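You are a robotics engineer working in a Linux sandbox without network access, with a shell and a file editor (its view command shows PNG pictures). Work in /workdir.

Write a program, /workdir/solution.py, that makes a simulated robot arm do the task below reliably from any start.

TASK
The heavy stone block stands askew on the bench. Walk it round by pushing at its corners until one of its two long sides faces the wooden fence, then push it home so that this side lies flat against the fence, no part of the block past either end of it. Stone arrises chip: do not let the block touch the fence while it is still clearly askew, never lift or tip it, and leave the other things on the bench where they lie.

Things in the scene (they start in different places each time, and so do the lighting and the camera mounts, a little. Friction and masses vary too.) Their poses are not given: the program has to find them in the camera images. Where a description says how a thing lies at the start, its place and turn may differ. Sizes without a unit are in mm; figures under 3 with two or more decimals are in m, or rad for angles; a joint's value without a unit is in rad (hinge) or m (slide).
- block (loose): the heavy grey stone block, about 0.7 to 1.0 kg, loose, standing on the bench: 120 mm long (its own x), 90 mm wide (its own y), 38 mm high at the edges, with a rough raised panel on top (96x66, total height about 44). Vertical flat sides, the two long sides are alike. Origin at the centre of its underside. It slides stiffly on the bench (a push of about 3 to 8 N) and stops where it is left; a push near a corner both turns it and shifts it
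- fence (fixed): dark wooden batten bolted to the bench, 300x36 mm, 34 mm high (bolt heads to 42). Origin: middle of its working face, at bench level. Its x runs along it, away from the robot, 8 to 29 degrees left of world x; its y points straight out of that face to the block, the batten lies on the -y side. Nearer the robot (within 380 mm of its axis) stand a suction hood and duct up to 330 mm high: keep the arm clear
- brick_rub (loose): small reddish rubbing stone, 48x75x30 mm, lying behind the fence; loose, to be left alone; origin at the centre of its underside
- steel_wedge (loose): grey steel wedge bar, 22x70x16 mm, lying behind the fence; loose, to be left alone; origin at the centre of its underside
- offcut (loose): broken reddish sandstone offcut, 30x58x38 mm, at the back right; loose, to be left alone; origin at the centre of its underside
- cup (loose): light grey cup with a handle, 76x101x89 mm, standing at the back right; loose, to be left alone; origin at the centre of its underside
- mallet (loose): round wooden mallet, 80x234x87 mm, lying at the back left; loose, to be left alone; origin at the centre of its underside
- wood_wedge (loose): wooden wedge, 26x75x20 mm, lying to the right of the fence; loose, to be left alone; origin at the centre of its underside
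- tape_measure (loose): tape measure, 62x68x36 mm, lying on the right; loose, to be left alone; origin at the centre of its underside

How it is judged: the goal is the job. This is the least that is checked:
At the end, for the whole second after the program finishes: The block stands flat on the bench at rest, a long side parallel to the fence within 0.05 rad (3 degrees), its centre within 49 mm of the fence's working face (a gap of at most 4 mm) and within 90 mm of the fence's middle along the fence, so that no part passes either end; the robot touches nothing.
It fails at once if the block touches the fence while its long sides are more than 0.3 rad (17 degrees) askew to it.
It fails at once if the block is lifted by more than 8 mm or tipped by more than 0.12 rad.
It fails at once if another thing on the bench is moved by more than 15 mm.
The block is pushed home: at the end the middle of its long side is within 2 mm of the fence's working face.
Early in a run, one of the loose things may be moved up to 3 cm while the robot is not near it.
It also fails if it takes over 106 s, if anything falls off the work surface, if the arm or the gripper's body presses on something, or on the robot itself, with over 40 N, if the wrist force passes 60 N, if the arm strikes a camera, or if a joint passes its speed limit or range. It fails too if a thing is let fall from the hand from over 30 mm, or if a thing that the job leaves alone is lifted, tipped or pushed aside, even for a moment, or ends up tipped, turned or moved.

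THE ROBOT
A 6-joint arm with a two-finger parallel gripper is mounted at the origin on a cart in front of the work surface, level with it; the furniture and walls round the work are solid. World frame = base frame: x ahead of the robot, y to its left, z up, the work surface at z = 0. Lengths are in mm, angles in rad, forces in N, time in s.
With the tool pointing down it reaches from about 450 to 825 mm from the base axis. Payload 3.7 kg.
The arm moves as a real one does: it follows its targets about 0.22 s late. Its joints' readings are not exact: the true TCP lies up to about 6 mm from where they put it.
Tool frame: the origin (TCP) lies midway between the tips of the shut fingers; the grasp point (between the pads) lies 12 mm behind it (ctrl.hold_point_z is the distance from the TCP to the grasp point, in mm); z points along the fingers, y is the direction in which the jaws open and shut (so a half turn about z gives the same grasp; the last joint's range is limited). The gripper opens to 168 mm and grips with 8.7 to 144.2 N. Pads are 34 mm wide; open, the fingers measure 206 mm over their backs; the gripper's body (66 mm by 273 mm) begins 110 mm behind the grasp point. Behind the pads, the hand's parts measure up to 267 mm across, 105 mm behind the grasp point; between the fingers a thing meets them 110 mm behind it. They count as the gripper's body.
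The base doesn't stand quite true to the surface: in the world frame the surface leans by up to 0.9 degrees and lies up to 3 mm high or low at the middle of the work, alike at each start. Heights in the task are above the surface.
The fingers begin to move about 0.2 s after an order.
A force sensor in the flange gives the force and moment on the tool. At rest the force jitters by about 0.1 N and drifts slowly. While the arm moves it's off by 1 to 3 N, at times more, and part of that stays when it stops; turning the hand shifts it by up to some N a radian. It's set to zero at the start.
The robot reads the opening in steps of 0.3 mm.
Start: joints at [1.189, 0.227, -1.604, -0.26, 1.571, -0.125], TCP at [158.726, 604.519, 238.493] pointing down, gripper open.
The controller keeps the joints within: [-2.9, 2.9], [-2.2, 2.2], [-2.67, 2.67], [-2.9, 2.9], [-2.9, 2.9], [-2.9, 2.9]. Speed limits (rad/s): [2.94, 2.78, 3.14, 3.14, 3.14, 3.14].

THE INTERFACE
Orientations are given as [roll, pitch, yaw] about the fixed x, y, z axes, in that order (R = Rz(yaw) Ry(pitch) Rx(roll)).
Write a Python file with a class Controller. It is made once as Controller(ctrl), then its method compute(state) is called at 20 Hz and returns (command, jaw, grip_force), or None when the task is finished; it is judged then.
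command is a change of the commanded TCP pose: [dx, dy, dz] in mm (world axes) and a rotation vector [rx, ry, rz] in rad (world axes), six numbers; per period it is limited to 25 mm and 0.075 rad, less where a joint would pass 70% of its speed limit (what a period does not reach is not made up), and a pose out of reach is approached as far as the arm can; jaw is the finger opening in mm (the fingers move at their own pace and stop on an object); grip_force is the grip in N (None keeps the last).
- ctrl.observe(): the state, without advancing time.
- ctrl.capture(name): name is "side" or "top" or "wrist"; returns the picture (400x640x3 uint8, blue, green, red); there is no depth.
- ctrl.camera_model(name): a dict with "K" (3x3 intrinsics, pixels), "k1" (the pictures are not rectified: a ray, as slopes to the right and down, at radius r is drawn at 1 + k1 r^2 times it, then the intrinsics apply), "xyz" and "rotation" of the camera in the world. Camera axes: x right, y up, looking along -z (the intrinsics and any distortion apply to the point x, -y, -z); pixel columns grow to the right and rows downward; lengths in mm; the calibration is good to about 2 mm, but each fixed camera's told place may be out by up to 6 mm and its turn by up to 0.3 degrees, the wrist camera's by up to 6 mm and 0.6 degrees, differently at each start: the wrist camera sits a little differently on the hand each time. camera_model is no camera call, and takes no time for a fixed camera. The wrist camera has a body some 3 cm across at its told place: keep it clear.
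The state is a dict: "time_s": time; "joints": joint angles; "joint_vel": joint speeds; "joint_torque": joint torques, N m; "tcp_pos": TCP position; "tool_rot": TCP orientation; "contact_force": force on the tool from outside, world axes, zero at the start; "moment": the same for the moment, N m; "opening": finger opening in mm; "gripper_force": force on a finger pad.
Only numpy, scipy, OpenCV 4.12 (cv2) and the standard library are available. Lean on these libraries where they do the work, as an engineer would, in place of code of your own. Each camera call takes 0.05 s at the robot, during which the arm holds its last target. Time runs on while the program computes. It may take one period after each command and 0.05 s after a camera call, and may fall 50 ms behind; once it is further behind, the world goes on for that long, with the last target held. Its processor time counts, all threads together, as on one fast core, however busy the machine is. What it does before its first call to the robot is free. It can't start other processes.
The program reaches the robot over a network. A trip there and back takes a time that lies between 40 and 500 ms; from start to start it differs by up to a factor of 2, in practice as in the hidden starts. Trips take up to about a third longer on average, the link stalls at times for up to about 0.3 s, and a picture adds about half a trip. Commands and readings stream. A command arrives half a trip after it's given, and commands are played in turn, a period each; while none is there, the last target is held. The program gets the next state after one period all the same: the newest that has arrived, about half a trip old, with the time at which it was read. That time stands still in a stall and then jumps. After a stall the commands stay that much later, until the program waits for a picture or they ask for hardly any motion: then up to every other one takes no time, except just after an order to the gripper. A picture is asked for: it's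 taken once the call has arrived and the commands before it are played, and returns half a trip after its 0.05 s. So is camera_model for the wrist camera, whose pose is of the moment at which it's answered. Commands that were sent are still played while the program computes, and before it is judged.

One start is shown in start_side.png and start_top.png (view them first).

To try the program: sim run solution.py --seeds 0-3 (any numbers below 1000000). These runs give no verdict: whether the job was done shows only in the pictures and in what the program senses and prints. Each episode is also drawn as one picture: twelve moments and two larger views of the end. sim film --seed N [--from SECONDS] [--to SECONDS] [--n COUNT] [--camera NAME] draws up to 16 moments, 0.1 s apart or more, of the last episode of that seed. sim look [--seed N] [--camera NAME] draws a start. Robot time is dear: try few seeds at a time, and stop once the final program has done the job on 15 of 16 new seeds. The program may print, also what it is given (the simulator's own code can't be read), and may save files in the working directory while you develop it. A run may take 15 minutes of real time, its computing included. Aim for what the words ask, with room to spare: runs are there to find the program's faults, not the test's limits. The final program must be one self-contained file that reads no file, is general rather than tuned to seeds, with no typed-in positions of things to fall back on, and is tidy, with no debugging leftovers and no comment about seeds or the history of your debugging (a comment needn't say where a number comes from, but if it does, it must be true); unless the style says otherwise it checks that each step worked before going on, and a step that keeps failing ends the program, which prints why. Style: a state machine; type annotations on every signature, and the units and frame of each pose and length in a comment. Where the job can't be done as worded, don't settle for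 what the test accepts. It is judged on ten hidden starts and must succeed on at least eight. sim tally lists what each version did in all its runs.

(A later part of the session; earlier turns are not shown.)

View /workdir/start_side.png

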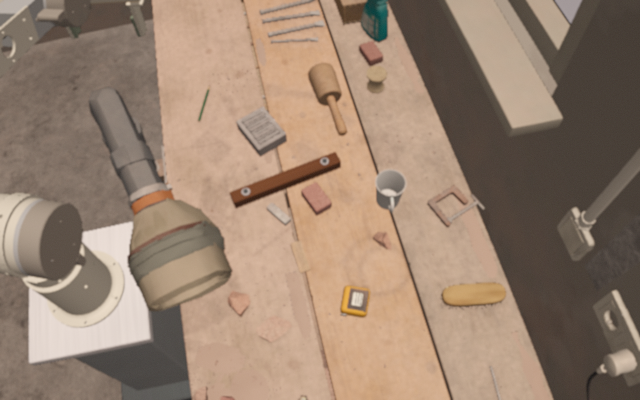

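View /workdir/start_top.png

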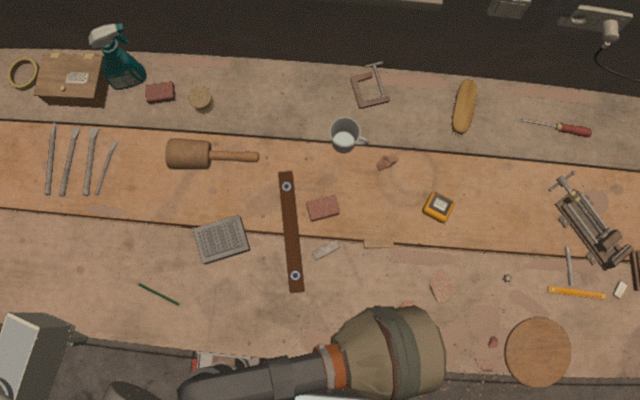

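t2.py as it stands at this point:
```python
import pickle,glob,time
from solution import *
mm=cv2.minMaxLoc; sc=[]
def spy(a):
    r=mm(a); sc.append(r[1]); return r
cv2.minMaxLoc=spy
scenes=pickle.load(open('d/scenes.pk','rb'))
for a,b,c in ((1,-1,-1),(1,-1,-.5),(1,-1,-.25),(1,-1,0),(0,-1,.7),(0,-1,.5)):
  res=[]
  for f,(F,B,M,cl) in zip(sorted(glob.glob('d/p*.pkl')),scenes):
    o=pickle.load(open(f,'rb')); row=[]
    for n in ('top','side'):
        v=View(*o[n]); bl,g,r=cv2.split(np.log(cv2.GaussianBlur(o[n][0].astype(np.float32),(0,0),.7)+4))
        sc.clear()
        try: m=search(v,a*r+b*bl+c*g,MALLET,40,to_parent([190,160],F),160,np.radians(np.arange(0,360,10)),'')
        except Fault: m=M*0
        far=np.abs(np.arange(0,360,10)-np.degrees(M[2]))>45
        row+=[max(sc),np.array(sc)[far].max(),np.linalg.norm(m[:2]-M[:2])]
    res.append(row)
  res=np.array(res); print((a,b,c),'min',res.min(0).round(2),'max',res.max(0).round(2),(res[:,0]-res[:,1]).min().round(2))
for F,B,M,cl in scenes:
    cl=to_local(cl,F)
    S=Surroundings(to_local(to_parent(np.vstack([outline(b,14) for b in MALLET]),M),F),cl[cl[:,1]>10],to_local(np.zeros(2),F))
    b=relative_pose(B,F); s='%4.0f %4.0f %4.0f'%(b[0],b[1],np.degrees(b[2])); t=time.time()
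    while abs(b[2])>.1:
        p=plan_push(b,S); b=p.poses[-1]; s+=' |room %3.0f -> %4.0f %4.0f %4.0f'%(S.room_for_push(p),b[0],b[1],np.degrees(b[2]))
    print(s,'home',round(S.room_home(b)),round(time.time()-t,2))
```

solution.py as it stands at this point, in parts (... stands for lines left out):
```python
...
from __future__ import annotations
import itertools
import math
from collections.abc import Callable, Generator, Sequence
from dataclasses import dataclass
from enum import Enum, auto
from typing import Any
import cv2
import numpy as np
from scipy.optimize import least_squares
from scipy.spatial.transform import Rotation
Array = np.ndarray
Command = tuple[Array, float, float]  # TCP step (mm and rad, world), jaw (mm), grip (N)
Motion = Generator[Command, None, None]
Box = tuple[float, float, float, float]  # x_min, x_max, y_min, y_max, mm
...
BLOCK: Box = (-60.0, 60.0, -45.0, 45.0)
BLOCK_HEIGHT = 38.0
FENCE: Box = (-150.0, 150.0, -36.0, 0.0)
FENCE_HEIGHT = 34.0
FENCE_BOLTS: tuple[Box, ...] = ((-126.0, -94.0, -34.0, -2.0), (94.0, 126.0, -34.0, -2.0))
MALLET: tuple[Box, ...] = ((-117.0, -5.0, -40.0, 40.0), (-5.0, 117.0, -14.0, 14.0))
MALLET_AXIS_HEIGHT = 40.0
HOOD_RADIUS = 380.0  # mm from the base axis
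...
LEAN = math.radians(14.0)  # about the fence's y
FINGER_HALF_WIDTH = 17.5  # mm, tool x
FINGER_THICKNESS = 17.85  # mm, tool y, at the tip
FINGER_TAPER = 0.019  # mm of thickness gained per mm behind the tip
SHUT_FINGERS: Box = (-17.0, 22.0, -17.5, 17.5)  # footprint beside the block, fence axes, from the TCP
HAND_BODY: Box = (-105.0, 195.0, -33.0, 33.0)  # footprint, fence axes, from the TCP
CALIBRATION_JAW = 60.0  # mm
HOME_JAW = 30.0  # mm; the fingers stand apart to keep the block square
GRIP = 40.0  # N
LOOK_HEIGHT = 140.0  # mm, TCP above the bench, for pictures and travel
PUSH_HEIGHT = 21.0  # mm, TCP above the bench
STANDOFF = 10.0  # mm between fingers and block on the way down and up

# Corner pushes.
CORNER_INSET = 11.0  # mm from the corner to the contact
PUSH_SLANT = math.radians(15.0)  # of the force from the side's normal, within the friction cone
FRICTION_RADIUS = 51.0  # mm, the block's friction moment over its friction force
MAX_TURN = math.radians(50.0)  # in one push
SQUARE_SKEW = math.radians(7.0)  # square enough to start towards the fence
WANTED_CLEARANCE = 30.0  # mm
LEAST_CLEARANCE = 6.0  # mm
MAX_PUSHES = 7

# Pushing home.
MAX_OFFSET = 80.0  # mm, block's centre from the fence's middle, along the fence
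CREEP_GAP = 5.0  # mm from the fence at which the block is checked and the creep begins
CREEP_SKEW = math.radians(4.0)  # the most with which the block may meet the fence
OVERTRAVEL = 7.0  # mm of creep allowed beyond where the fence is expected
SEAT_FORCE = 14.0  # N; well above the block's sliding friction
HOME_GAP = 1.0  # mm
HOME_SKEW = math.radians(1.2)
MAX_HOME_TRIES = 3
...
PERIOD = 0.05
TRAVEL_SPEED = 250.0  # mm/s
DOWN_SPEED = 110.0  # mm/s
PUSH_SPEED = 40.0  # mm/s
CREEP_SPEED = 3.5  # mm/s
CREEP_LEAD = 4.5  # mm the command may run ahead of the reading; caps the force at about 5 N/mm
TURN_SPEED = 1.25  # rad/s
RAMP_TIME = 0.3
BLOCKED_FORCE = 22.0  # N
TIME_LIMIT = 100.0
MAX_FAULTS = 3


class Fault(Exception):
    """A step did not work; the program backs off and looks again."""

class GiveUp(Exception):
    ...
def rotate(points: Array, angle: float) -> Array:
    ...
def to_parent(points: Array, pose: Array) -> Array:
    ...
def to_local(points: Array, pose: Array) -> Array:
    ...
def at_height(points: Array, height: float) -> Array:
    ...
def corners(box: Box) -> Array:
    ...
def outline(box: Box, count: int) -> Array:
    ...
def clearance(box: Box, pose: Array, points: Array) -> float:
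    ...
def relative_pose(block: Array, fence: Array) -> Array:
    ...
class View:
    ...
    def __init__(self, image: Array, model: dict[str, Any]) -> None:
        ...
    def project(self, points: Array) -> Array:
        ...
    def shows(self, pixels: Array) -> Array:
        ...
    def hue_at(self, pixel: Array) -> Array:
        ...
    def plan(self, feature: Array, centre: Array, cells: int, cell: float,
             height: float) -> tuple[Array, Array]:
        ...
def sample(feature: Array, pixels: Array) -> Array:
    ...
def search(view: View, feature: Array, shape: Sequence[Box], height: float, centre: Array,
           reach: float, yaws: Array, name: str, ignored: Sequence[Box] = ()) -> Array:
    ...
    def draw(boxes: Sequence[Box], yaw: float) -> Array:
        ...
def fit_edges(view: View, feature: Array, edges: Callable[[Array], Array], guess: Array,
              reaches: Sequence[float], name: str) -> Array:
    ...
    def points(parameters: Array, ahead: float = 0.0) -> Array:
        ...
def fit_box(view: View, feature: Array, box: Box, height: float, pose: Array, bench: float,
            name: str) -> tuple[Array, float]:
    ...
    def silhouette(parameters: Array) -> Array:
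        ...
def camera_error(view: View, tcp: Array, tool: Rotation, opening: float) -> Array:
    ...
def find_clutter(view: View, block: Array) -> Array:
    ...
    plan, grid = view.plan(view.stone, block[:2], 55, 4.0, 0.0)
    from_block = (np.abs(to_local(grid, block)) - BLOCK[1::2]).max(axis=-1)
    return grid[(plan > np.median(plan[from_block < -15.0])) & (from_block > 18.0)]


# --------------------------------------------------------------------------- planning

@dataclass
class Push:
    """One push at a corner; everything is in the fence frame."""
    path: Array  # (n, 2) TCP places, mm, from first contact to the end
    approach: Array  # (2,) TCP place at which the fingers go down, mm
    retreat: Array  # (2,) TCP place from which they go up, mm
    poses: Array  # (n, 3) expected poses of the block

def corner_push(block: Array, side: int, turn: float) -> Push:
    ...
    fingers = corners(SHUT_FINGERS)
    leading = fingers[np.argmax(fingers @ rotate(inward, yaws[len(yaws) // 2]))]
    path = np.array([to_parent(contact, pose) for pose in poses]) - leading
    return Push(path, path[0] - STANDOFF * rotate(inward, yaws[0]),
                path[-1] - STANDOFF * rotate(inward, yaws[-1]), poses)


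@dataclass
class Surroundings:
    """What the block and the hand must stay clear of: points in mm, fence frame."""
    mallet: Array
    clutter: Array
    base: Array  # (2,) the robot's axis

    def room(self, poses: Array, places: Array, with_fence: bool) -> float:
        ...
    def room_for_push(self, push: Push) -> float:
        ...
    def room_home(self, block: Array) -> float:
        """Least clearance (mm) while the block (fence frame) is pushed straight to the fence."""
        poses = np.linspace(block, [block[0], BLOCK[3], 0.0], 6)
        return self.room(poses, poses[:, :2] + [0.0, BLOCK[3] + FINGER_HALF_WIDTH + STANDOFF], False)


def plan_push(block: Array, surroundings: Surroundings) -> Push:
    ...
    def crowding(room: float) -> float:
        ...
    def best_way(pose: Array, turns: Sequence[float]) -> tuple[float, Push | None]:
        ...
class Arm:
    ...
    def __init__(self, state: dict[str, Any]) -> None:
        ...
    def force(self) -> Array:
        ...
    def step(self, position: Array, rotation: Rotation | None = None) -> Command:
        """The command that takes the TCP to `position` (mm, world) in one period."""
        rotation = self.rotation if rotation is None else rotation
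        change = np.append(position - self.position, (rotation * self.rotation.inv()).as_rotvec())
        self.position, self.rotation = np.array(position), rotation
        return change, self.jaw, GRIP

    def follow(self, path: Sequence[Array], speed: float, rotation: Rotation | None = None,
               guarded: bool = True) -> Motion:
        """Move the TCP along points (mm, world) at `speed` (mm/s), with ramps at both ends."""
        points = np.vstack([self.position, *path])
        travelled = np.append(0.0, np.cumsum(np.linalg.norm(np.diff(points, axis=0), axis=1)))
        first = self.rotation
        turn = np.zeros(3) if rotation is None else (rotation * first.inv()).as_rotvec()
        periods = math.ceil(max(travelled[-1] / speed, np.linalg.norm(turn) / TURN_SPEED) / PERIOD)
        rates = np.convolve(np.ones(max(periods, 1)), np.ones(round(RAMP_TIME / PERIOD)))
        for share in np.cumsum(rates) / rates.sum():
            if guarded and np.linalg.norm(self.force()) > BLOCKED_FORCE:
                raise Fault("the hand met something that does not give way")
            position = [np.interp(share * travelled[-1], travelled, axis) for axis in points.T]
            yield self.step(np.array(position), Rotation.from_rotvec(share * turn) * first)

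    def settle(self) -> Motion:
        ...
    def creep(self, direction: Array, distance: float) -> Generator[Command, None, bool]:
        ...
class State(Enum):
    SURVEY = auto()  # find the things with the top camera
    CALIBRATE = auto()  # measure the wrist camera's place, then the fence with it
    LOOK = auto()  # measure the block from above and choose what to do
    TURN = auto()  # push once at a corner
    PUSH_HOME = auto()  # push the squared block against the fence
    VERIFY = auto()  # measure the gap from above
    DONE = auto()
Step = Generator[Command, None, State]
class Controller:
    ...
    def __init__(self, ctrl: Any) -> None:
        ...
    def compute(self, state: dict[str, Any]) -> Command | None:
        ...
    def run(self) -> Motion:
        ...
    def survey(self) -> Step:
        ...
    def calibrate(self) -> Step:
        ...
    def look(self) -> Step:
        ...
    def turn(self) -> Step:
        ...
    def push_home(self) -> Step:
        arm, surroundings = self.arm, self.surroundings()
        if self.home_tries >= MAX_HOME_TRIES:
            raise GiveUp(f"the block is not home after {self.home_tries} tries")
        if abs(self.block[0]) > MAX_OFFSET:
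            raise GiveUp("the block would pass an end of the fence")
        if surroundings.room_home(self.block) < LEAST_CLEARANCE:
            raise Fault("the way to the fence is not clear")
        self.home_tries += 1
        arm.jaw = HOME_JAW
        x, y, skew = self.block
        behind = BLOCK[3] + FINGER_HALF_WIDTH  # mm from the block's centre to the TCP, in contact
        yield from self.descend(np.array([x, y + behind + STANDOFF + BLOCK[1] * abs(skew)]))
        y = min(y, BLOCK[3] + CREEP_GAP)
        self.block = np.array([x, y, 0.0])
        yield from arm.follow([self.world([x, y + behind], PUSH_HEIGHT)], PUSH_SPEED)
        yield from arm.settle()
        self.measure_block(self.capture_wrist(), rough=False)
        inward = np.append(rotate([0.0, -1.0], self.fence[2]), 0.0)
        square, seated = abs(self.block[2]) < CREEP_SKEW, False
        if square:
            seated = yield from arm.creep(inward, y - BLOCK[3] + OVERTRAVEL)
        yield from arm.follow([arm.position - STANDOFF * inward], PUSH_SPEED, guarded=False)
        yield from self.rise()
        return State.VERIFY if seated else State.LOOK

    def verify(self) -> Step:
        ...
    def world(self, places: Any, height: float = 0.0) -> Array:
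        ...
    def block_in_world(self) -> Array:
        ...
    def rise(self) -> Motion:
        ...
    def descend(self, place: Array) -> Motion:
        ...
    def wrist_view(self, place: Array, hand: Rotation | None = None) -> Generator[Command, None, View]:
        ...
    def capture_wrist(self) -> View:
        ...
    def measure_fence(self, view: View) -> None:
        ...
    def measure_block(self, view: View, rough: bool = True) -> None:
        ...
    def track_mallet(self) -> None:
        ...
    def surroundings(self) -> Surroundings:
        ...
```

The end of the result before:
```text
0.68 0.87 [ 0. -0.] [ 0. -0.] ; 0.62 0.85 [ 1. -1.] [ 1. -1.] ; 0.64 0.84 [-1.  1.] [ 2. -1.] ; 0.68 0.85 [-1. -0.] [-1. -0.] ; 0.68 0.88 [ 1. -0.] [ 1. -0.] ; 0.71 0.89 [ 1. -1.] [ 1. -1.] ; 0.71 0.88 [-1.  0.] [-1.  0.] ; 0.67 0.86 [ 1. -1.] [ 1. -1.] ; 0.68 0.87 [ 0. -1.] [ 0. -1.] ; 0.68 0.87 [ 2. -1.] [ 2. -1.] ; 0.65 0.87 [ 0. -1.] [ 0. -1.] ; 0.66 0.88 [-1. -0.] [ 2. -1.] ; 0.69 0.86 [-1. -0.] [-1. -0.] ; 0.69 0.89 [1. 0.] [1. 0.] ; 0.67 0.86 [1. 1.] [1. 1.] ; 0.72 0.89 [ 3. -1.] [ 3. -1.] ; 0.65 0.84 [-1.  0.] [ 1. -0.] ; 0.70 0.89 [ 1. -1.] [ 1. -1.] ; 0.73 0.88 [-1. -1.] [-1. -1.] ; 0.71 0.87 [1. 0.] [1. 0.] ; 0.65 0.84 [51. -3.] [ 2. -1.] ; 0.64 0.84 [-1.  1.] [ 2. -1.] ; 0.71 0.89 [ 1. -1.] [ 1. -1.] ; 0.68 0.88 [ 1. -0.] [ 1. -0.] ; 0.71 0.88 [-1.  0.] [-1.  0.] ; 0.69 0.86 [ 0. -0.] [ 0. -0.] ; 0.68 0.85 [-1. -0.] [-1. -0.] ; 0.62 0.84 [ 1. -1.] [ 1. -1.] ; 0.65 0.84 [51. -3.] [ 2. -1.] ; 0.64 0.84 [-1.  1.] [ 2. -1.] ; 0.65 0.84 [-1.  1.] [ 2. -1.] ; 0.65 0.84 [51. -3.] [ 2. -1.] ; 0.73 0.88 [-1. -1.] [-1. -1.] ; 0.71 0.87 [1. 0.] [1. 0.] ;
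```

```bash
cd /workdir; sed -i 's/^WANTED_CLEARANCE = 30.0/WANTED_CLEARANCE = 40.0/; s/^TIME_LIMIT = 100.0/TIME_LIMIT = 92.0  # no state is begun later/' solution.py
cat > t5.py <<'E'
import pickle
from solution import *
rng=np.random.default_rng(0); res=[]
for F,B,M,cl in pickle.load(open('d/scenes.pk','rb')):
  for k in range(6):
    M2=M.copy(); cl2=to_local(cl,F); b=relative_pose(B,F)
    if k<2: M2[:2]+=30*(B-M)[:2]/np.linalg.norm((B-M)[:2])
    else: b[:2]+=rotate([30,0],rng.uniform(0,6.3))
    if k: b[2]=rng.choice([-1,1])*rng.uniform(.55,1.57)
    S=Surroundings(to_local(to_parent(np.vstack([outline(x,14) for x in MALLET]),M2),F),cl2[cl2[:,1]>10],to_local(np.zeros(2),F))
    n=0;room=99; r0=clearance(BLOCK,b,np.vstack([S.mallet,S.clutter]))
    try:
        while abs(b[2])>SQUARE_SKEW:
            p=plan_push(b,S); room=min(room,S.room_for_push(p)); d=p.poses[-1]-b; b=b+d*rng.uniform(.9,1.1)+np.r_[rng.normal(0,3,2),0]; n+=1
        res.append((n,room,S.room_home(b),abs(b[0]),b[1],r0))
    except Fault as e: print(e,b.round(1),round(r0),k)
res=np.array(res); print(len(res),res.min(0).round(),res.max(0).round(),res.mean(0).round(1)); print(res[res[:,1]<20].round())
E
python3 t5.py; awk 'length>104' solution.py; python3 -m pyflakes solution.py 2>&1|head
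```

```text
120 [  1.   7. -18.   0.  84.   8.] [  3.  99. 132.  72. 222. 130.] [  1.7  50.   71.7  13.7 138.4  73.4]
[[  1.  12.  25.  16. 199.   8.]
 [  3.   7.  39.  26. 120.  26.]
 [  1.  14.  40.   2. 144.  10.]
 [  1.  12.  31.  43. 138.   8.]]
        return self.room(push.poses[2::2], np.vstack([push.approach, push.path[::2], push.retreat]), True)
solution.py:16:1: 'itertools' imported but unused
```

```bash
cd /workdir; sed -i '/^import itertools/d' solution.py; sed -i 's/^        res.append/        if S.room_home(b)<20: print(k,b.round(),S.room_home(b),"mallet",to_local(M2[:2],F).round(),"hood",clearance(HAND_BODY,np.array([b[0],117,0]),S.base[None])-380,"blk-clutter",clearance(BLOCK,b,S.clutter),"mallet",clearance(BLOCK,b,S.mallet))\n&/' t5.py; python3 t5.py
```

```text
2 [-72. 171.  -0.] -17.956776374385925 mallet [259. 132.] hood -18.063608272952138 blk-clutter 83.09483199912735 mallet 236.0397389232537
120 [  1.   7. -18.   0.  84.   8.] [  3.  99. 132.  72. 222. 130.] [  1.7  50.   71.7  13.7 138.4  73.4]
[[  1.  12.  25.  16. 199.   8.]
 [  3.   7.  39.  26. 120.  26.]
 [  1.  14.  40.   2. 144.  10.]
 [  1.  12.  31.  43. 138.   8.]]
```

```bash
cd /workdir; python3 - <<'E'
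s=open('solution.py').read()
def R(a,b):
    global s
    assert s.count(a)==1,a
    s=s.replace(a,b)
R('''CREEP_GAP = 5.0''','''HOME_SLANT = math.radians(12.0)  # the most by which the push may head for the fence's middle
CREEP_GAP = 5.0''')
R('''@dataclass
class Surroundings''','''def before_fence(block: Array) -> Array:
    """The pose (fence frame) just short of the fence to which a squared block is pushed."""
    travel = max(0.0, block[1] - BLOCK[3] - CREEP_GAP)
    sideways = travel * math.tan(HOME_SLANT)
    return np.array([block[0] - np.clip(block[0], -sideways, sideways), block[1] - travel, 0.0])


@dataclass
class Surroundings''')
R("is pushed straight to the fence","is pushed to the fence")
R("np.linspace(block, [block[0], BLOCK[3], 0.0], 6)","np.linspace(block, before_fence(block), 6)")
R("        return self.room(push.poses[2::2], np.vstack([push.approach, push.path[::2], push.retreat]), True)",
"""        places = np.vstack([push.approach, push.path[::2], push.retreat])
        return self.room(push.poses[2::2], places, with_fence=True)""")
R("        return self.room(poses, poses[:, :2] + [0.0, BLOCK[3] + FINGER_HALF_WIDTH + STANDOFF], False)",
"""        places = poses[:, :2] + [0.0, BLOCK[3] + FINGER_HALF_WIDTH + STANDOFF]
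        return self.room(poses, places, with_fence=False)""")
R('''        y = min(y, BLOCK[3] + CREEP_GAP)
        self.block = np.array([x, y, 0.0])
        yield from arm.follow([self.world([x, y + behind], PUSH_HEIGHT)], PUSH_SPEED)
''','''        contact = np.array([x, y + behind])
        self.block = before_fence(self.block)
        gap = self.block[1] - BLOCK[3]
        path = np.array([contact, self.block[:2] + [0.0, behind]])
        yield from arm.follow(self.world(path, PUSH_HEIGHT), PUSH_SPEED)
''')
R('''        if abs(self.block[0]) > MAX_OFFSET:''','''        if abs(before_fence(self.block)[0]) > MAX_OFFSET:''')
R('''        square, seated = abs(self.block[2]) < CREEP_SKEW, False
        if square:
            seated = yield from arm.creep(inward, y - BLOCK[3] + OVERTRAVEL)
''','''        seated = False
        if abs(self.block[2]) < CREEP_SKEW:
            seated = yield from arm.creep(inward, gap + OVERTRAVEL)
''')
R("Sequence[Array], speed","Sequence[Array] | Array, speed")
R("    def follow(self, path: Sequence[Array] | Array, speed: float, rotation: Rotation | None = None,\n               guarded","    def follow(self, path: Sequence[Array] | Array, speed: float,\n               rotation: Rotation | None = None, guarded")
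open('solution.py','w').write(s)
E
python3 t5.py; python3 -m pyflakes solution.py; sim run solution.py --seeds 100-103
```

```text
0 [-16. 199.  -0.] 13.059323173806533 mallet [107. 184.] hood 134.5598308234479 blk-clutter 109.85030340885574 mallet 25.05388236695839
2 [-77. 191.   0.] 7.804866751785937 mallet [259. 132.] hood -22.558958861639894 blk-clutter 65.06804447735037 mallet 238.5126852926811
120 [ 1.  7.  8.  0. 84.  8.] [  3.  99. 132.  77. 214. 130.] [  1.7  50.6  71.9  15.5 139.7  74. ]
[[  1.  12.  13.  16. 199.   8.]
 [  3.   7.  24.  26. 120.  26.]
 [  1.  14.  39.   0. 194.   9.]
 [  1.  12.  31.  43. 138.   8.]]
seed 100: ran (35.81 s, 1.17 s of it while the program computed)
  peaks (forces smoothed over 0.04 s; joint_speed as a share of its limit): {'wrist_N': 18.52, 'joint_speed': 0.3}
  printed:
    Block at x 23, y 168 mm from the fence, -44.5 degrees askew
    Block at x 6, y 144 mm from the fence, 2.5 degrees askew
    Home: gap 0.2 mm, 0.2 degrees askew, -1 mm from the fence's middle
seed 101: ran (45.58 s, 1.41 s of it while the program computed)
  peaks (forces smoothed over 0.04 s; joint_speed as a share of its limit): {'wrist_N': 17.42, 'joint_speed': 0.3}
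  printed:
    Block at x -10, y 178 mm from the fence, 74.8 degrees askew
    Block at x -23, y 152 mm from the fence, 36.0 degrees askew
    Block at x -12, y 132 mm from the fence, -1.9 degrees askew
    Home: gap -0.1 mm, -0.0 degrees askew, 0 mm from the fence's middle
seed 102: ran (44.47 s, 1.29 s of it while the program computed)
  peaks (forces smoothed over 0.04 s; joint_speed as a share of its limit): {'wrist_N': 17.6, 'joint_speed': 0.3}
  printed:
    Block at x 9, y 164 mm from the fence, -82.8 degrees askew
    Block at x -1, y 196 mm from the fence, -38.6 degrees askew
    Block at x -13, y 174 mm from the fence, 2.2 degrees askew
    Home: gap -0.3 mm, -0.0 degrees askew, -3 mm from the fence's middle
seed 103: ran (41.74 s, 1.48 s of it while the program computed)
  peaks (forces smoothed over 0.04 s; joint_speed as a share of its limit): {'wrist_N': 17.21, 'joint_speed': 0.31}
  printed:
    Block at x 17, y 153 mm from the fence, -72.2 degrees askew
    Block at x 25, y 135 mm from the fence, -46.1 degrees askew
    Block at x 9, y 111 mm from the fence, 3.6 degrees askew
    Home: gap -0.2 mm, -0.0 degrees askew, -3 mm from the fence's middle
seed 100 drawn, picture: /workdir/pics/film_35_100.png
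seed 101 drawn, picture: /workdir/pics/film_35_101.png
seed 102 drawn, picture: /workdir/pics/film_35_102.png
seed 103 drawn, picture: /workdir/pics/film_35_103.png
4 run
```

View /workdir/pics/film_35_102.png

```bash
cd /workdir; sim run solution.py --seeds 104-109 | grep -v drawn; sim tally; cat solution.py | sed -n '1,100p;395,640p'
```

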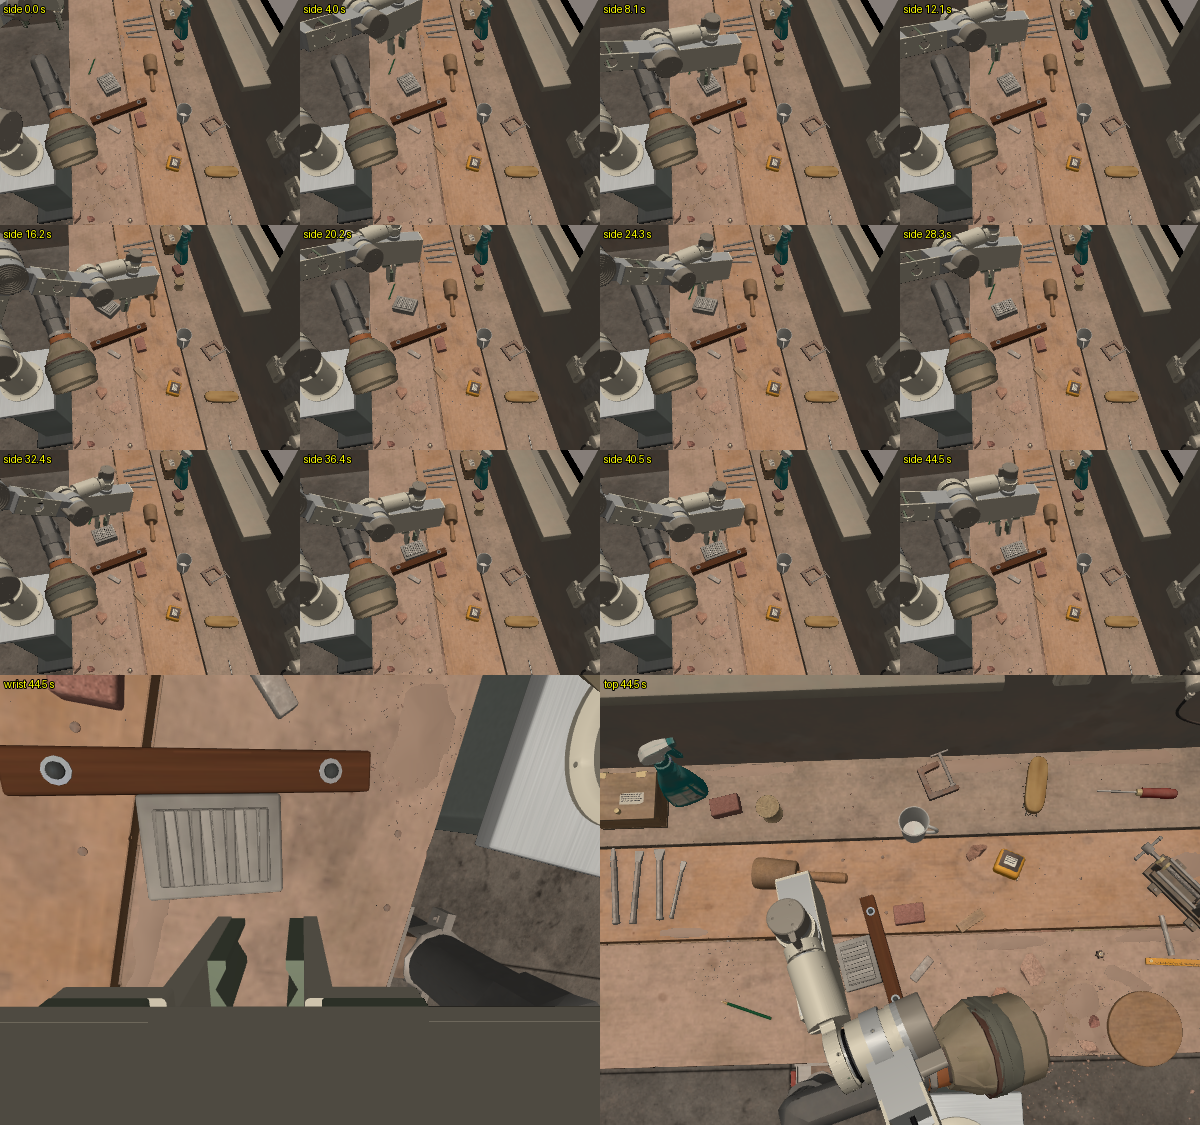

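```text
seed 104: ran (44.98 s, 1.43 s of it while the program computed)
  peaks (forces smoothed over 0.04 s; joint_speed as a share of its limit): {'wrist_N': 19.37, 'joint_speed': 0.31}
  printed:
    Block at x -6, y 173 mm from the fence, 80.3 degrees askew
    Block at x -17, y 143 mm from the fence, 37.2 degrees askew
    Block at x -6, y 121 mm from the fence, -2.0 degrees askew
    Home: gap -0.3 mm, 0.0 degrees askew, 1 mm from the fence's middle
seed 105: ran (41.78 s, 1.43 s of it while the program computed)
  peaks (forces smoothed over 0.04 s; joint_speed as a share of its limit): {'wrist_N': 17.86, 'joint_speed': 0.31}
  printed:
    Block at x -5, y 157 mm from the fence, -85.5 degrees askew
    Block at x 5, y 123 mm from the fence, -39.6 degrees askew
    Block at x -7, y 101 mm from the fence, 2.1 degrees askew
    Home: gap -0.5 mm, 0.0 degrees askew, -2 mm from the fence's middle
seed 106: ran (40.8 s, 1.45 s of it while the program computed)
  peaks (forces smoothed over 0.04 s; joint_speed as a share of its limit): {'wrist_N': 17.51, 'joint_speed': 0.29}
  printed:
    Block at x 22, y 155 mm from the fence, 55.8 degrees askew
    Block at x 7, y 166 mm from the fence, 26.6 degrees askew
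    Block at x 14, y 150 mm from the fence, -0.9 degrees askew
    Home: gap -0.2 mm, 0.1 degrees askew, 1 mm from the fence's middle
seed 107: ran (48.82 s, 1.51 s of it while the program computed)
  peaks (forces smoothed over 0.04 s; joint_speed as a share of its limit): {'wrist_N': 17.73, 'joint_speed': 0.3}
  printed:
    Block at x -0, y 153 mm from the fence, -35.7 degrees askew
    Block at x -11, y 131 mm from the fence, 2.2 degrees askew
    Not home: gap 1.1 mm, -1.1 degrees askew, -3 mm from the fence's middle
    Block at x -3, y 46 mm from the fence, -0.9 degrees askew
    Home: gap 0.4 mm, -0.8 degrees askew, -3 mm from the fence's middle
seed 108: ran (32.8 s, 1.1 s of it while the program computed)
  peaks (forces smoothed over 0.04 s; joint_speed as a share of its limit): {'wrist_N': 18.56, 'joint_speed': 0.3}
  printed:
    Block at x -15, y 153 mm from the fence, -46.3 degrees askew
    Block at x -32, y 128 mm from the fence, 3.5 degrees askew
    Home: gap 0.0 mm, 0.1 degrees askew, -18 mm from the fence's middle
seed 109: ran (39.32 s, 1.48 s of it while the program computed)
  peaks (forces smoothed over 0.04 s; joint_speed as a share of its limit): {'wrist_N': 17.69, 'joint_speed': 0.31}
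  printed:
    Block at x 4, y 156 mm from the fence, -89.6 degrees askew
    Block at x 11, y 122 mm from the fence, -41.7 degrees askew
    Block at x -4, y 99 mm from the fence, 3.1 degrees askew
    Home: gap -0.1 mm, 0.3 degrees askew, -1 mm from the fence's middle
6 run
version 1, probe.py: 4 runs, on seeds 0-3; peak wrist force 0 N, highest fall 0 mm, largest shift of a thing to be left alone 0 mm
version 2, probe.py: 16 runs, on seeds 4-19; peak wrist force 0 N, highest fall 0 mm, largest shift of a thing to be left alone 0 mm
version 3, e1.py: 1 runs, on seeds 3; peak wrist force 1 N, highest fall 0 mm, largest shift of a thing to be left alone 0 mm
version 4, dbg.py: 2 runs, on seeds 2-3; peak wrist force 8 N, highest fall 0 mm, largest shift of a thing to be left alone 0 mm
version 5, dbg.py: 4 runs, on seeds 0-1,4-5; peak wrist force 10 N, highest fall 0 mm, largest shift of a thing to be left alone 0 mm
version 6, dbg.py: 4 runs, on seeds 1,6-8; peak wrist force 18 N, highest fall 0 mm, largest shift of a thing to be left alone 0 mm
version 7, solution.py as it stands: 10 runs, on seeds 100-109; peak wrist force 19 N, highest fall 0 mm, largest shift of a thing to be left alone 0 mm
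"""Walk a stone block round by pushing at its corners, then push it home against a fence.

Lengths are in mm, angles in rad, forces in N, times in s. Frames:
  world  the robot's base frame.
  fence  origin at the middle of the working face, on the bench; x along the fence, away
         from the robot; y out of the face, towards the block; z up.
  block  origin at the centre of its underside; x along its length.
  tool   origin at the TCP; z along the fingers; the jaws open along y; the camera is on +x.
A "pose" is planar: [x, y, yaw]. The block's yaw in the fence frame is its "skew".

The hand keeps one orientation throughout: camera towards the fence, and leaning away from
the robot, which lifts the arm's wrist over the suction duct.
"""
from __future__ import annotations

import math
from collections.abc import Callable, Generator, Sequence
from dataclasses import dataclass
from enum import Enum, auto
from typing import Any

import cv2
import numpy as np
from scipy.optimize import least_squares
from scipy.spatial.transform import Rotation

Array = np.ndarray
Command = tuple[Array, float, float]  # TCP step (mm and rad, world), jaw (mm), grip (N)
Motion = Generator[Command, None, None]
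Box = tuple[float, float, float, float]  # x_min, x_max, y_min, y_max, mm

# The things, mm, each in its own frame.
BLOCK: Box = (-60.0, 60.0, -45.0, 45.0)
BLOCK_HEIGHT = 38.0
FENCE: Box = (-150.0, 150.0, -36.0, 0.0)
FENCE_HEIGHT = 34.0
FENCE_BOLTS: tuple[Box, ...] = ((-126.0, -94.0, -34.0, -2.0), (94.0, 126.0, -34.0, -2.0))
MALLET: tuple[Box, ...] = ((-117.0, -5.0, -40.0, 40.0), (-5.0, 117.0, -14.0, 14.0))
MALLET_AXIS_HEIGHT = 40.0
HOOD_RADIUS = 380.0  # mm from the base axis

# The hand.
LEAN = math.radians(14.0)  # about the fence's y
FINGER_HALF_WIDTH = 17.5  # mm, tool x
FINGER_THICKNESS = 17.85  # mm, tool y, at the tip
FINGER_TAPER = 0.019  # mm of thickness gained per mm behind the tip
SHUT_FINGERS: Box = (-17.0, 22.0, -17.5, 17.5)  # footprint beside the block, fence axes, from the TCP
HAND_BODY: Box = (-105.0, 195.0, -33.0, 33.0)  # footprint, fence axes, from the TCP
CALIBRATION_JAW = 60.0  # mm
HOME_JAW = 30.0  # mm; the fingers stand apart to keep the block square
GRIP = 40.0  # N
LOOK_HEIGHT = 140.0  # mm, TCP above the bench, for pictures and travel
PUSH_HEIGHT = 21.0  # mm, TCP above the bench
STANDOFF = 10.0  # mm between fingers and block on the way down and up

# Corner pushes.
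CORNER_INSET = 11.0  # mm from the corner to the contact
PUSH_SLANT = math.radians(15.0)  # of the force from the side's normal, within the friction cone
FRICTION_RADIUS = 51.0  # mm, the block's friction moment over its friction force
MAX_TURN = math.radians(50.0)  # in one push
SQUARE_SKEW = math.radians(7.0)  # square enough to start towards the fence
WANTED_CLEARANCE = 40.0  # mm
LEAST_CLEARANCE = 6.0  # mm
MAX_PUSHES = 7

# Pushing home.
MAX_OFFSET = 80.0  # mm, block's centre from the fence's middle, along the fence
HOME_SLANT = math.radians(12.0)  # the most by which the push may head for the fence's middle
CREEP_GAP = 5.0  # mm from the fence at which the block is checked and the creep begins
CREEP_SKEW = math.radians(4.0)  # the most with which the block may meet the fence
OVERTRAVEL = 7.0  # mm of creep allowed beyond where the fence is expected
SEAT_FORCE = 14.0  # N; well above the block's sliding friction
HOME_GAP = 1.0  # mm
HOME_SKEW = math.radians(1.2)
MAX_HOME_TRIES = 3

# Motion.
PERIOD = 0.05
TRAVEL_SPEED = 250.0  # mm/s
DOWN_SPEED = 110.0  # mm/s
PUSH_SPEED = 40.0  # mm/s
CREEP_SPEED = 3.5  # mm/s
CREEP_LEAD = 4.5  # mm the command may run ahead of the reading; caps the force at about 5 N/mm
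TURN_SPEED = 1.25  # rad/s
RAMP_TIME = 0.3
BLOCKED_FORCE = 22.0  # N
TIME_LIMIT = 92.0  # no state is begun later
MAX_FAULTS = 3


class Fault(Exception):
    """A step did not work; the program backs off and looks again."""


class GiveUp(Exception):
    """The job cannot go on."""


# --------------------------------------------------------------------------- geometry

    splits = [(1.0,), (0.5, 0.5), (0.65, 0.35), (0.35, 0.65), (1 / 3, 1 / 3, 1 / 3)]
    ways = [best_way(block, [-block[2] * share for share in split])
            for split in splits if abs(block[2]) * max(split) <= MAX_TURN]
    _, push = min(ways, key=lambda way: way[0])
    if push is None:
        raise Fault("there is no room to turn the block")
    return push


# --------------------------------------------------------------------------- motion

class Arm:
    """Streams commands; `position` (mm) and `rotation` are the commanded TCP pose, world frame."""

    def __init__(self, state: dict[str, Any]) -> None:
        self.state = state
        self.position = np.array(state["tcp_pos"], float)
        self.rotation = Rotation.from_euler("xyz", state["tool_rot"])
        self.jaw = CALIBRATION_JAW
        self.force_zero = np.zeros(3)

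    def force(self) -> Array:
        """Force on the tool (N, world axes) since the arm last rested in free air."""
        return np.asarray(self.state["contact_force"]) - self.force_zero

    def step(self, position: Array, rotation: Rotation | None = None) -> Command:
        """The command that takes the TCP to `position` (mm, world) in one period."""
        rotation = self.rotation if rotation is None else rotation
        change = np.append(position - self.position, (rotation * self.rotation.inv()).as_rotvec())
        self.position, self.rotation = np.array(position), rotation
        return change, self.jaw, GRIP

    def follow(self, path: Sequence[Array] | Array, speed: float,
               rotation: Rotation | None = None, guarded: bool = True) -> Motion:
        """Move the TCP along points (mm, world) at `speed` (mm/s), with ramps at both ends."""
        points = np.vstack([self.position, *path])
        travelled = np.append(0.0, np.cumsum(np.linalg.norm(np.diff(points, axis=0), axis=1)))
        first = self.rotation
        turn = np.zeros(3) if rotation is None else (rotation * first.inv()).as_rotvec()
        periods = math.ceil(max(travelled[-1] / speed, np.linalg.norm(turn) / TURN_SPEED) / PERIOD)
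        rates = np.convolve(np.ones(max(periods, 1)), np.ones(round(RAMP_TIME / PERIOD)))
        for share in np.cumsum(rates) / rates.sum():
            if guarded and np.linalg.norm(self.force()) > BLOCKED_FORCE:
                raise Fault("the hand met something that does not give way")
            position = [np.interp(share * travelled[-1], travelled, axis) for axis in points.T]
            yield self.step(np.array(position), Rotation.from_rotvec(share * turn) * first)

    def settle(self) -> Motion:
        """Wait until the readings show the arm at rest at its target and the jaws at theirs."""
        for _ in range(round(3.0 / PERIOD)):
            yield self.step(self.position)
            if (np.linalg.norm(self.state["tcp_pos"] - self.position) < 1.5
                    and np.abs(self.state["joint_vel"]).max() < 0.006
                    and abs(self.state["opening"] - self.jaw) < 2.0):
                return
        self.position = np.array(self.state["tcp_pos"], float)
        self.rotation = Rotation.from_euler("xyz", self.state["tool_rot"])
        raise Fault("the arm did not reach its target")

    def creep(self, direction: Array, distance: float) -> Generator[Command, None, bool]:
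        """Creep along a world direction for `distance` (mm) at most; True if it met a stop."""
        start, advance = self.position, 0.0
        for _ in range(round((distance / CREEP_SPEED + 2.0) / PERIOD)):
            if -self.force() @ direction > SEAT_FORCE:
                return True
            reached = (self.state["tcp_pos"] - start) @ direction
            advance = max(advance, min(advance + CREEP_SPEED * PERIOD, reached + CREEP_LEAD, distance))
            yield self.step(start + advance * direction)
        return False


# --------------------------------------------------------------------------- the job

class State(Enum):
    SURVEY = auto()  # find the things with the top camera
    CALIBRATE = auto()  # measure the wrist camera's place, then the fence with it
    LOOK = auto()  # measure the block from above and choose what to do
    TURN = auto()  # push once at a corner
    PUSH_HOME = auto()  # push the squared block against the fence
    VERIFY = auto()  # measure the gap from above
    DONE = auto()


Step = Generator[Command, None, State]


class Controller:
    """State machine: each state's handler streams commands and returns the next state."""

    def __init__(self, ctrl: Any) -> None:
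        cv2.setNumThreads(1)
        self.ctrl = ctrl
        self.arm = Arm(ctrl.observe())
        self.parking = self.arm.position  # TCP, mm, world frame; out of the top camera's way
        self.fence = np.zeros(3)  # pose, world frame
        self.block = np.zeros(3)  # pose, fence frame
        self.mallet = np.zeros(3)  # pose, world frame
        self.clutter = np.zeros((0, 2))  # points, mm, world frame
        self.bench = 0.0  # world z of the bench under the fence, mm
        self.camera_offset = np.zeros(3)  # wrist camera from the TCP, mm, world axes
        self.camera_shift = np.zeros(3)  # its true place less its told place, mm, world axes
        self.pushes = 0
        self.home_tries = 0
        self.commands = self.run()

    def compute(self, state: dict[str, Any]) -> Command | None:
        self.arm.state = state
        return next(self.commands, None)

    def run(self) -> Motion:
        handlers = {State.SURVEY: self.survey, State.CALIBRATE: self.calibrate,
                    State.LOOK: self.look, State.TURN: self.turn,
                    State.PUSH_HOME: self.push_home, State.VERIFY: self.verify}
        state, faults = State.SURVEY, 0
        try:
            while state is not State.DONE:
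                if self.arm.state["time_s"] > TIME_LIMIT:
                    raise GiveUp("out of time")
                try:
                    state = yield from handlers[state]()
                except Fault as fault:
                    faults += 1
                    print(f"{state.name} failed: {fault}")
                    yield from self.rise()
                    if faults > MAX_FAULTS:
                        raise GiveUp(f"{faults} steps failed, the last because {fault}") from fault
                    pushing = state in (State.TURN, State.PUSH_HOME)
                    state = State.LOOK if pushing else State.SURVEY
        except GiveUp as reason:
            print(f"Stopped, job not done: {reason}")

    # States.

    def survey(self) -> Step:
        yield from self.arm.follow([self.parking], TRAVEL_SPEED)
        view = View(self.ctrl.capture("top"), self.ctrl.camera_model("top"))
        # The searches cover the arm's reach, then the working side of the fence.
        self.fence = search(view, view.batten, [FENCE], FENCE_HEIGHT, np.array([600.0, 100.0]),
                            260.0, np.radians(np.arange(4, 35)), "fence", FENCE_BOLTS)
        block = search(view, view.stone, [BLOCK], BLOCK_HEIGHT, self.world([0.0, 170.0])[:2],
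                       140.0, np.radians(np.arange(0, 180, 6)), "block")
        self.block = relative_pose(block, self.fence)
        self.clutter = find_clutter(view, block)
        self.mallet = search(view, view.wood, MALLET, MALLET_AXIS_HEIGHT,
                             self.world([190.0, 160.0])[:2], 160.0,
                             np.radians(np.arange(0, 360, 10)), "mallet")
        return State.CALIBRATE

    def calibrate(self) -> Step:
        arm = self.arm
        arm.jaw = CALIBRATION_JAW
        upright = Rotation.from_euler("xyz", [math.pi, 0.0, -math.pi / 2])
        hand = Rotation.from_euler("yz", [LEAN, self.fence[2]]) * upright
        yield from arm.settle()
        told = np.asarray(self.ctrl.camera_model("wrist")["xyz"])
        self.camera_offset = (hand * arm.rotation.inv()).apply(told - arm.position)
        self.camera_shift = np.zeros(3)

        # From just beyond the block, the fingers are seen against the bench and not the floor.
        view = yield from self.wrist_view(self.block[:2] + [70.0, 0.0], hand)
        tool = Rotation.from_euler("xyz", arm.state["tool_rot"])
        self.camera_shift = camera_error(view, arm.state["tcp_pos"], tool, arm.state["opening"])
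        arm.jaw = 0.0
        self.measure_fence((yield from self.wrist_view(np.zeros(2))))
        return State.LOOK

    def look(self) -> Step:
        self.measure_block((yield from self.wrist_view(self.block[:2])))
        print(f"Block at x {self.block[0]:.0f}, y {self.block[1]:.0f} mm from the fence, "
              f"{math.degrees(self.block[2]):.1f} degrees askew")
        self.track_mallet()
        return State.PUSH_HOME if abs(self.block[2]) < SQUARE_SKEW else State.TURN

    def turn(self) -> Step:
        if self.pushes >= MAX_PUSHES:
            raise GiveUp(f"the block is still askew after {self.pushes} pushes")
        push = plan_push(self.block, self.surroundings())
        self.pushes += 1
        self.arm.jaw = 0.0
        yield from self.descend(push.approach)
        self.block = push.poses[-1]
        yield from self.arm.follow(self.world(push.path, PUSH_HEIGHT), PUSH_SPEED)
        yield from self.arm.follow([self.world(push.retreat, PUSH_HEIGHT)], PUSH_SPEED)
        yield from self.rise()
        return State.LOOK

    def push_home(self) -> Step:
        arm, surroundings = self.arm, self.surroundings()
        if self.home_tries >= MAX_HOME_TRIES:
            raise GiveUp(f"the block is not home after {self.home_tries} tries")
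        if abs(before_fence(self.block)[0]) > MAX_OFFSET:
            raise GiveUp("the block would pass an end of the fence")
        if surroundings.room_home(self.block) < LEAST_CLEARANCE:
            raise Fault("the way to the fence is not clear")
        self.home_tries += 1
        arm.jaw = HOME_JAW
        x, y, skew = self.block
        behind = BLOCK[3] + FINGER_HALF_WIDTH  # mm from the block's centre to the TCP, in contact
        yield from self.descend(np.array([x, y + behind + STANDOFF + BLOCK[1] * abs(skew)]))
        contact = np.array([x, y + behind])
        self.block = before_fence(self.block)
        gap = self.block[1] - BLOCK[3]
        path = np.array([contact, self.block[:2] + [0.0, behind]])
        yield from arm.follow(self.world(path, PUSH_HEIGHT), PUSH_SPEED)
        yield from arm.settle()
        self.measure_block(self.capture_wrist(), rough=False)
        inward = np.append(rotate([0.0, -1.0], self.fence[2]), 0.0)
        seated = False
        if abs(self.block[2]) < CREEP_SKEW:
            seated = yield from arm.creep(inward, gap + OVERTRAVEL)
        yield from arm.follow([arm.position - STANDOFF * inward], PUSH_SPEED, guarded=False)
        yield from self.rise()
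        return State.VERIFY if seated else State.LOOK

    def verify(self) -> Step:
        self.block[1:] = BLOCK[3], 0.0
        view = yield from self.wrist_view(np.zeros(2))
        self.measure_fence(view)
        self.measure_block(view, rough=False)
        offset, gap, skew = self.block - [0.0, BLOCK[3], 0.0]
        home = gap < HOME_GAP and abs(skew) < HOME_SKEW and abs(offset) < MAX_OFFSET
        print(f"{'Home' if home else 'Not home'}: gap {gap:.1f} mm, {math.degrees(skew):.1f} "
              f"degrees askew, {offset:.0f} mm from the fence's middle")
        return State.DONE if home else State.LOOK

    # Moves and measurements that the states share.

    def world(self, places: Any, height: float = 0.0) -> Array:
        """World points (mm) for places in the fence frame, `height` (mm) above the bench."""
        return at_height(to_parent(places, self.fence), self.bench + height)

    def block_in_world(self) -> Array:
        """The block's pose in the world frame."""
        return np.append(to_parent(self.block[:2], self.fence), self.block[2] + self.fence[2])

    def rise(self) -> Motion:
        """Lift the fingers straight up to the travel height."""
        top = np.append(self.arm.position[:2], max(self.arm.position[2], self.bench + LOOK_HEIGHT))
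        yield from self.arm.follow([top], TRAVEL_SPEED, guarded=False)

    def descend(self, place: Array) -> Motion:
        """Travel to a place (mm, fence frame) and lower the fingers to pushing height."""
        yield from self.arm.follow([self.world(place, LOOK_HEIGHT)], TRAVEL_SPEED)
        yield from self.arm.follow([self.world(place, PUSH_HEIGHT)], DOWN_SPEED)

    def wrist_view(self, place: Array, hand: Rotation | None = None) -> Generator[Command, None, View]:
```

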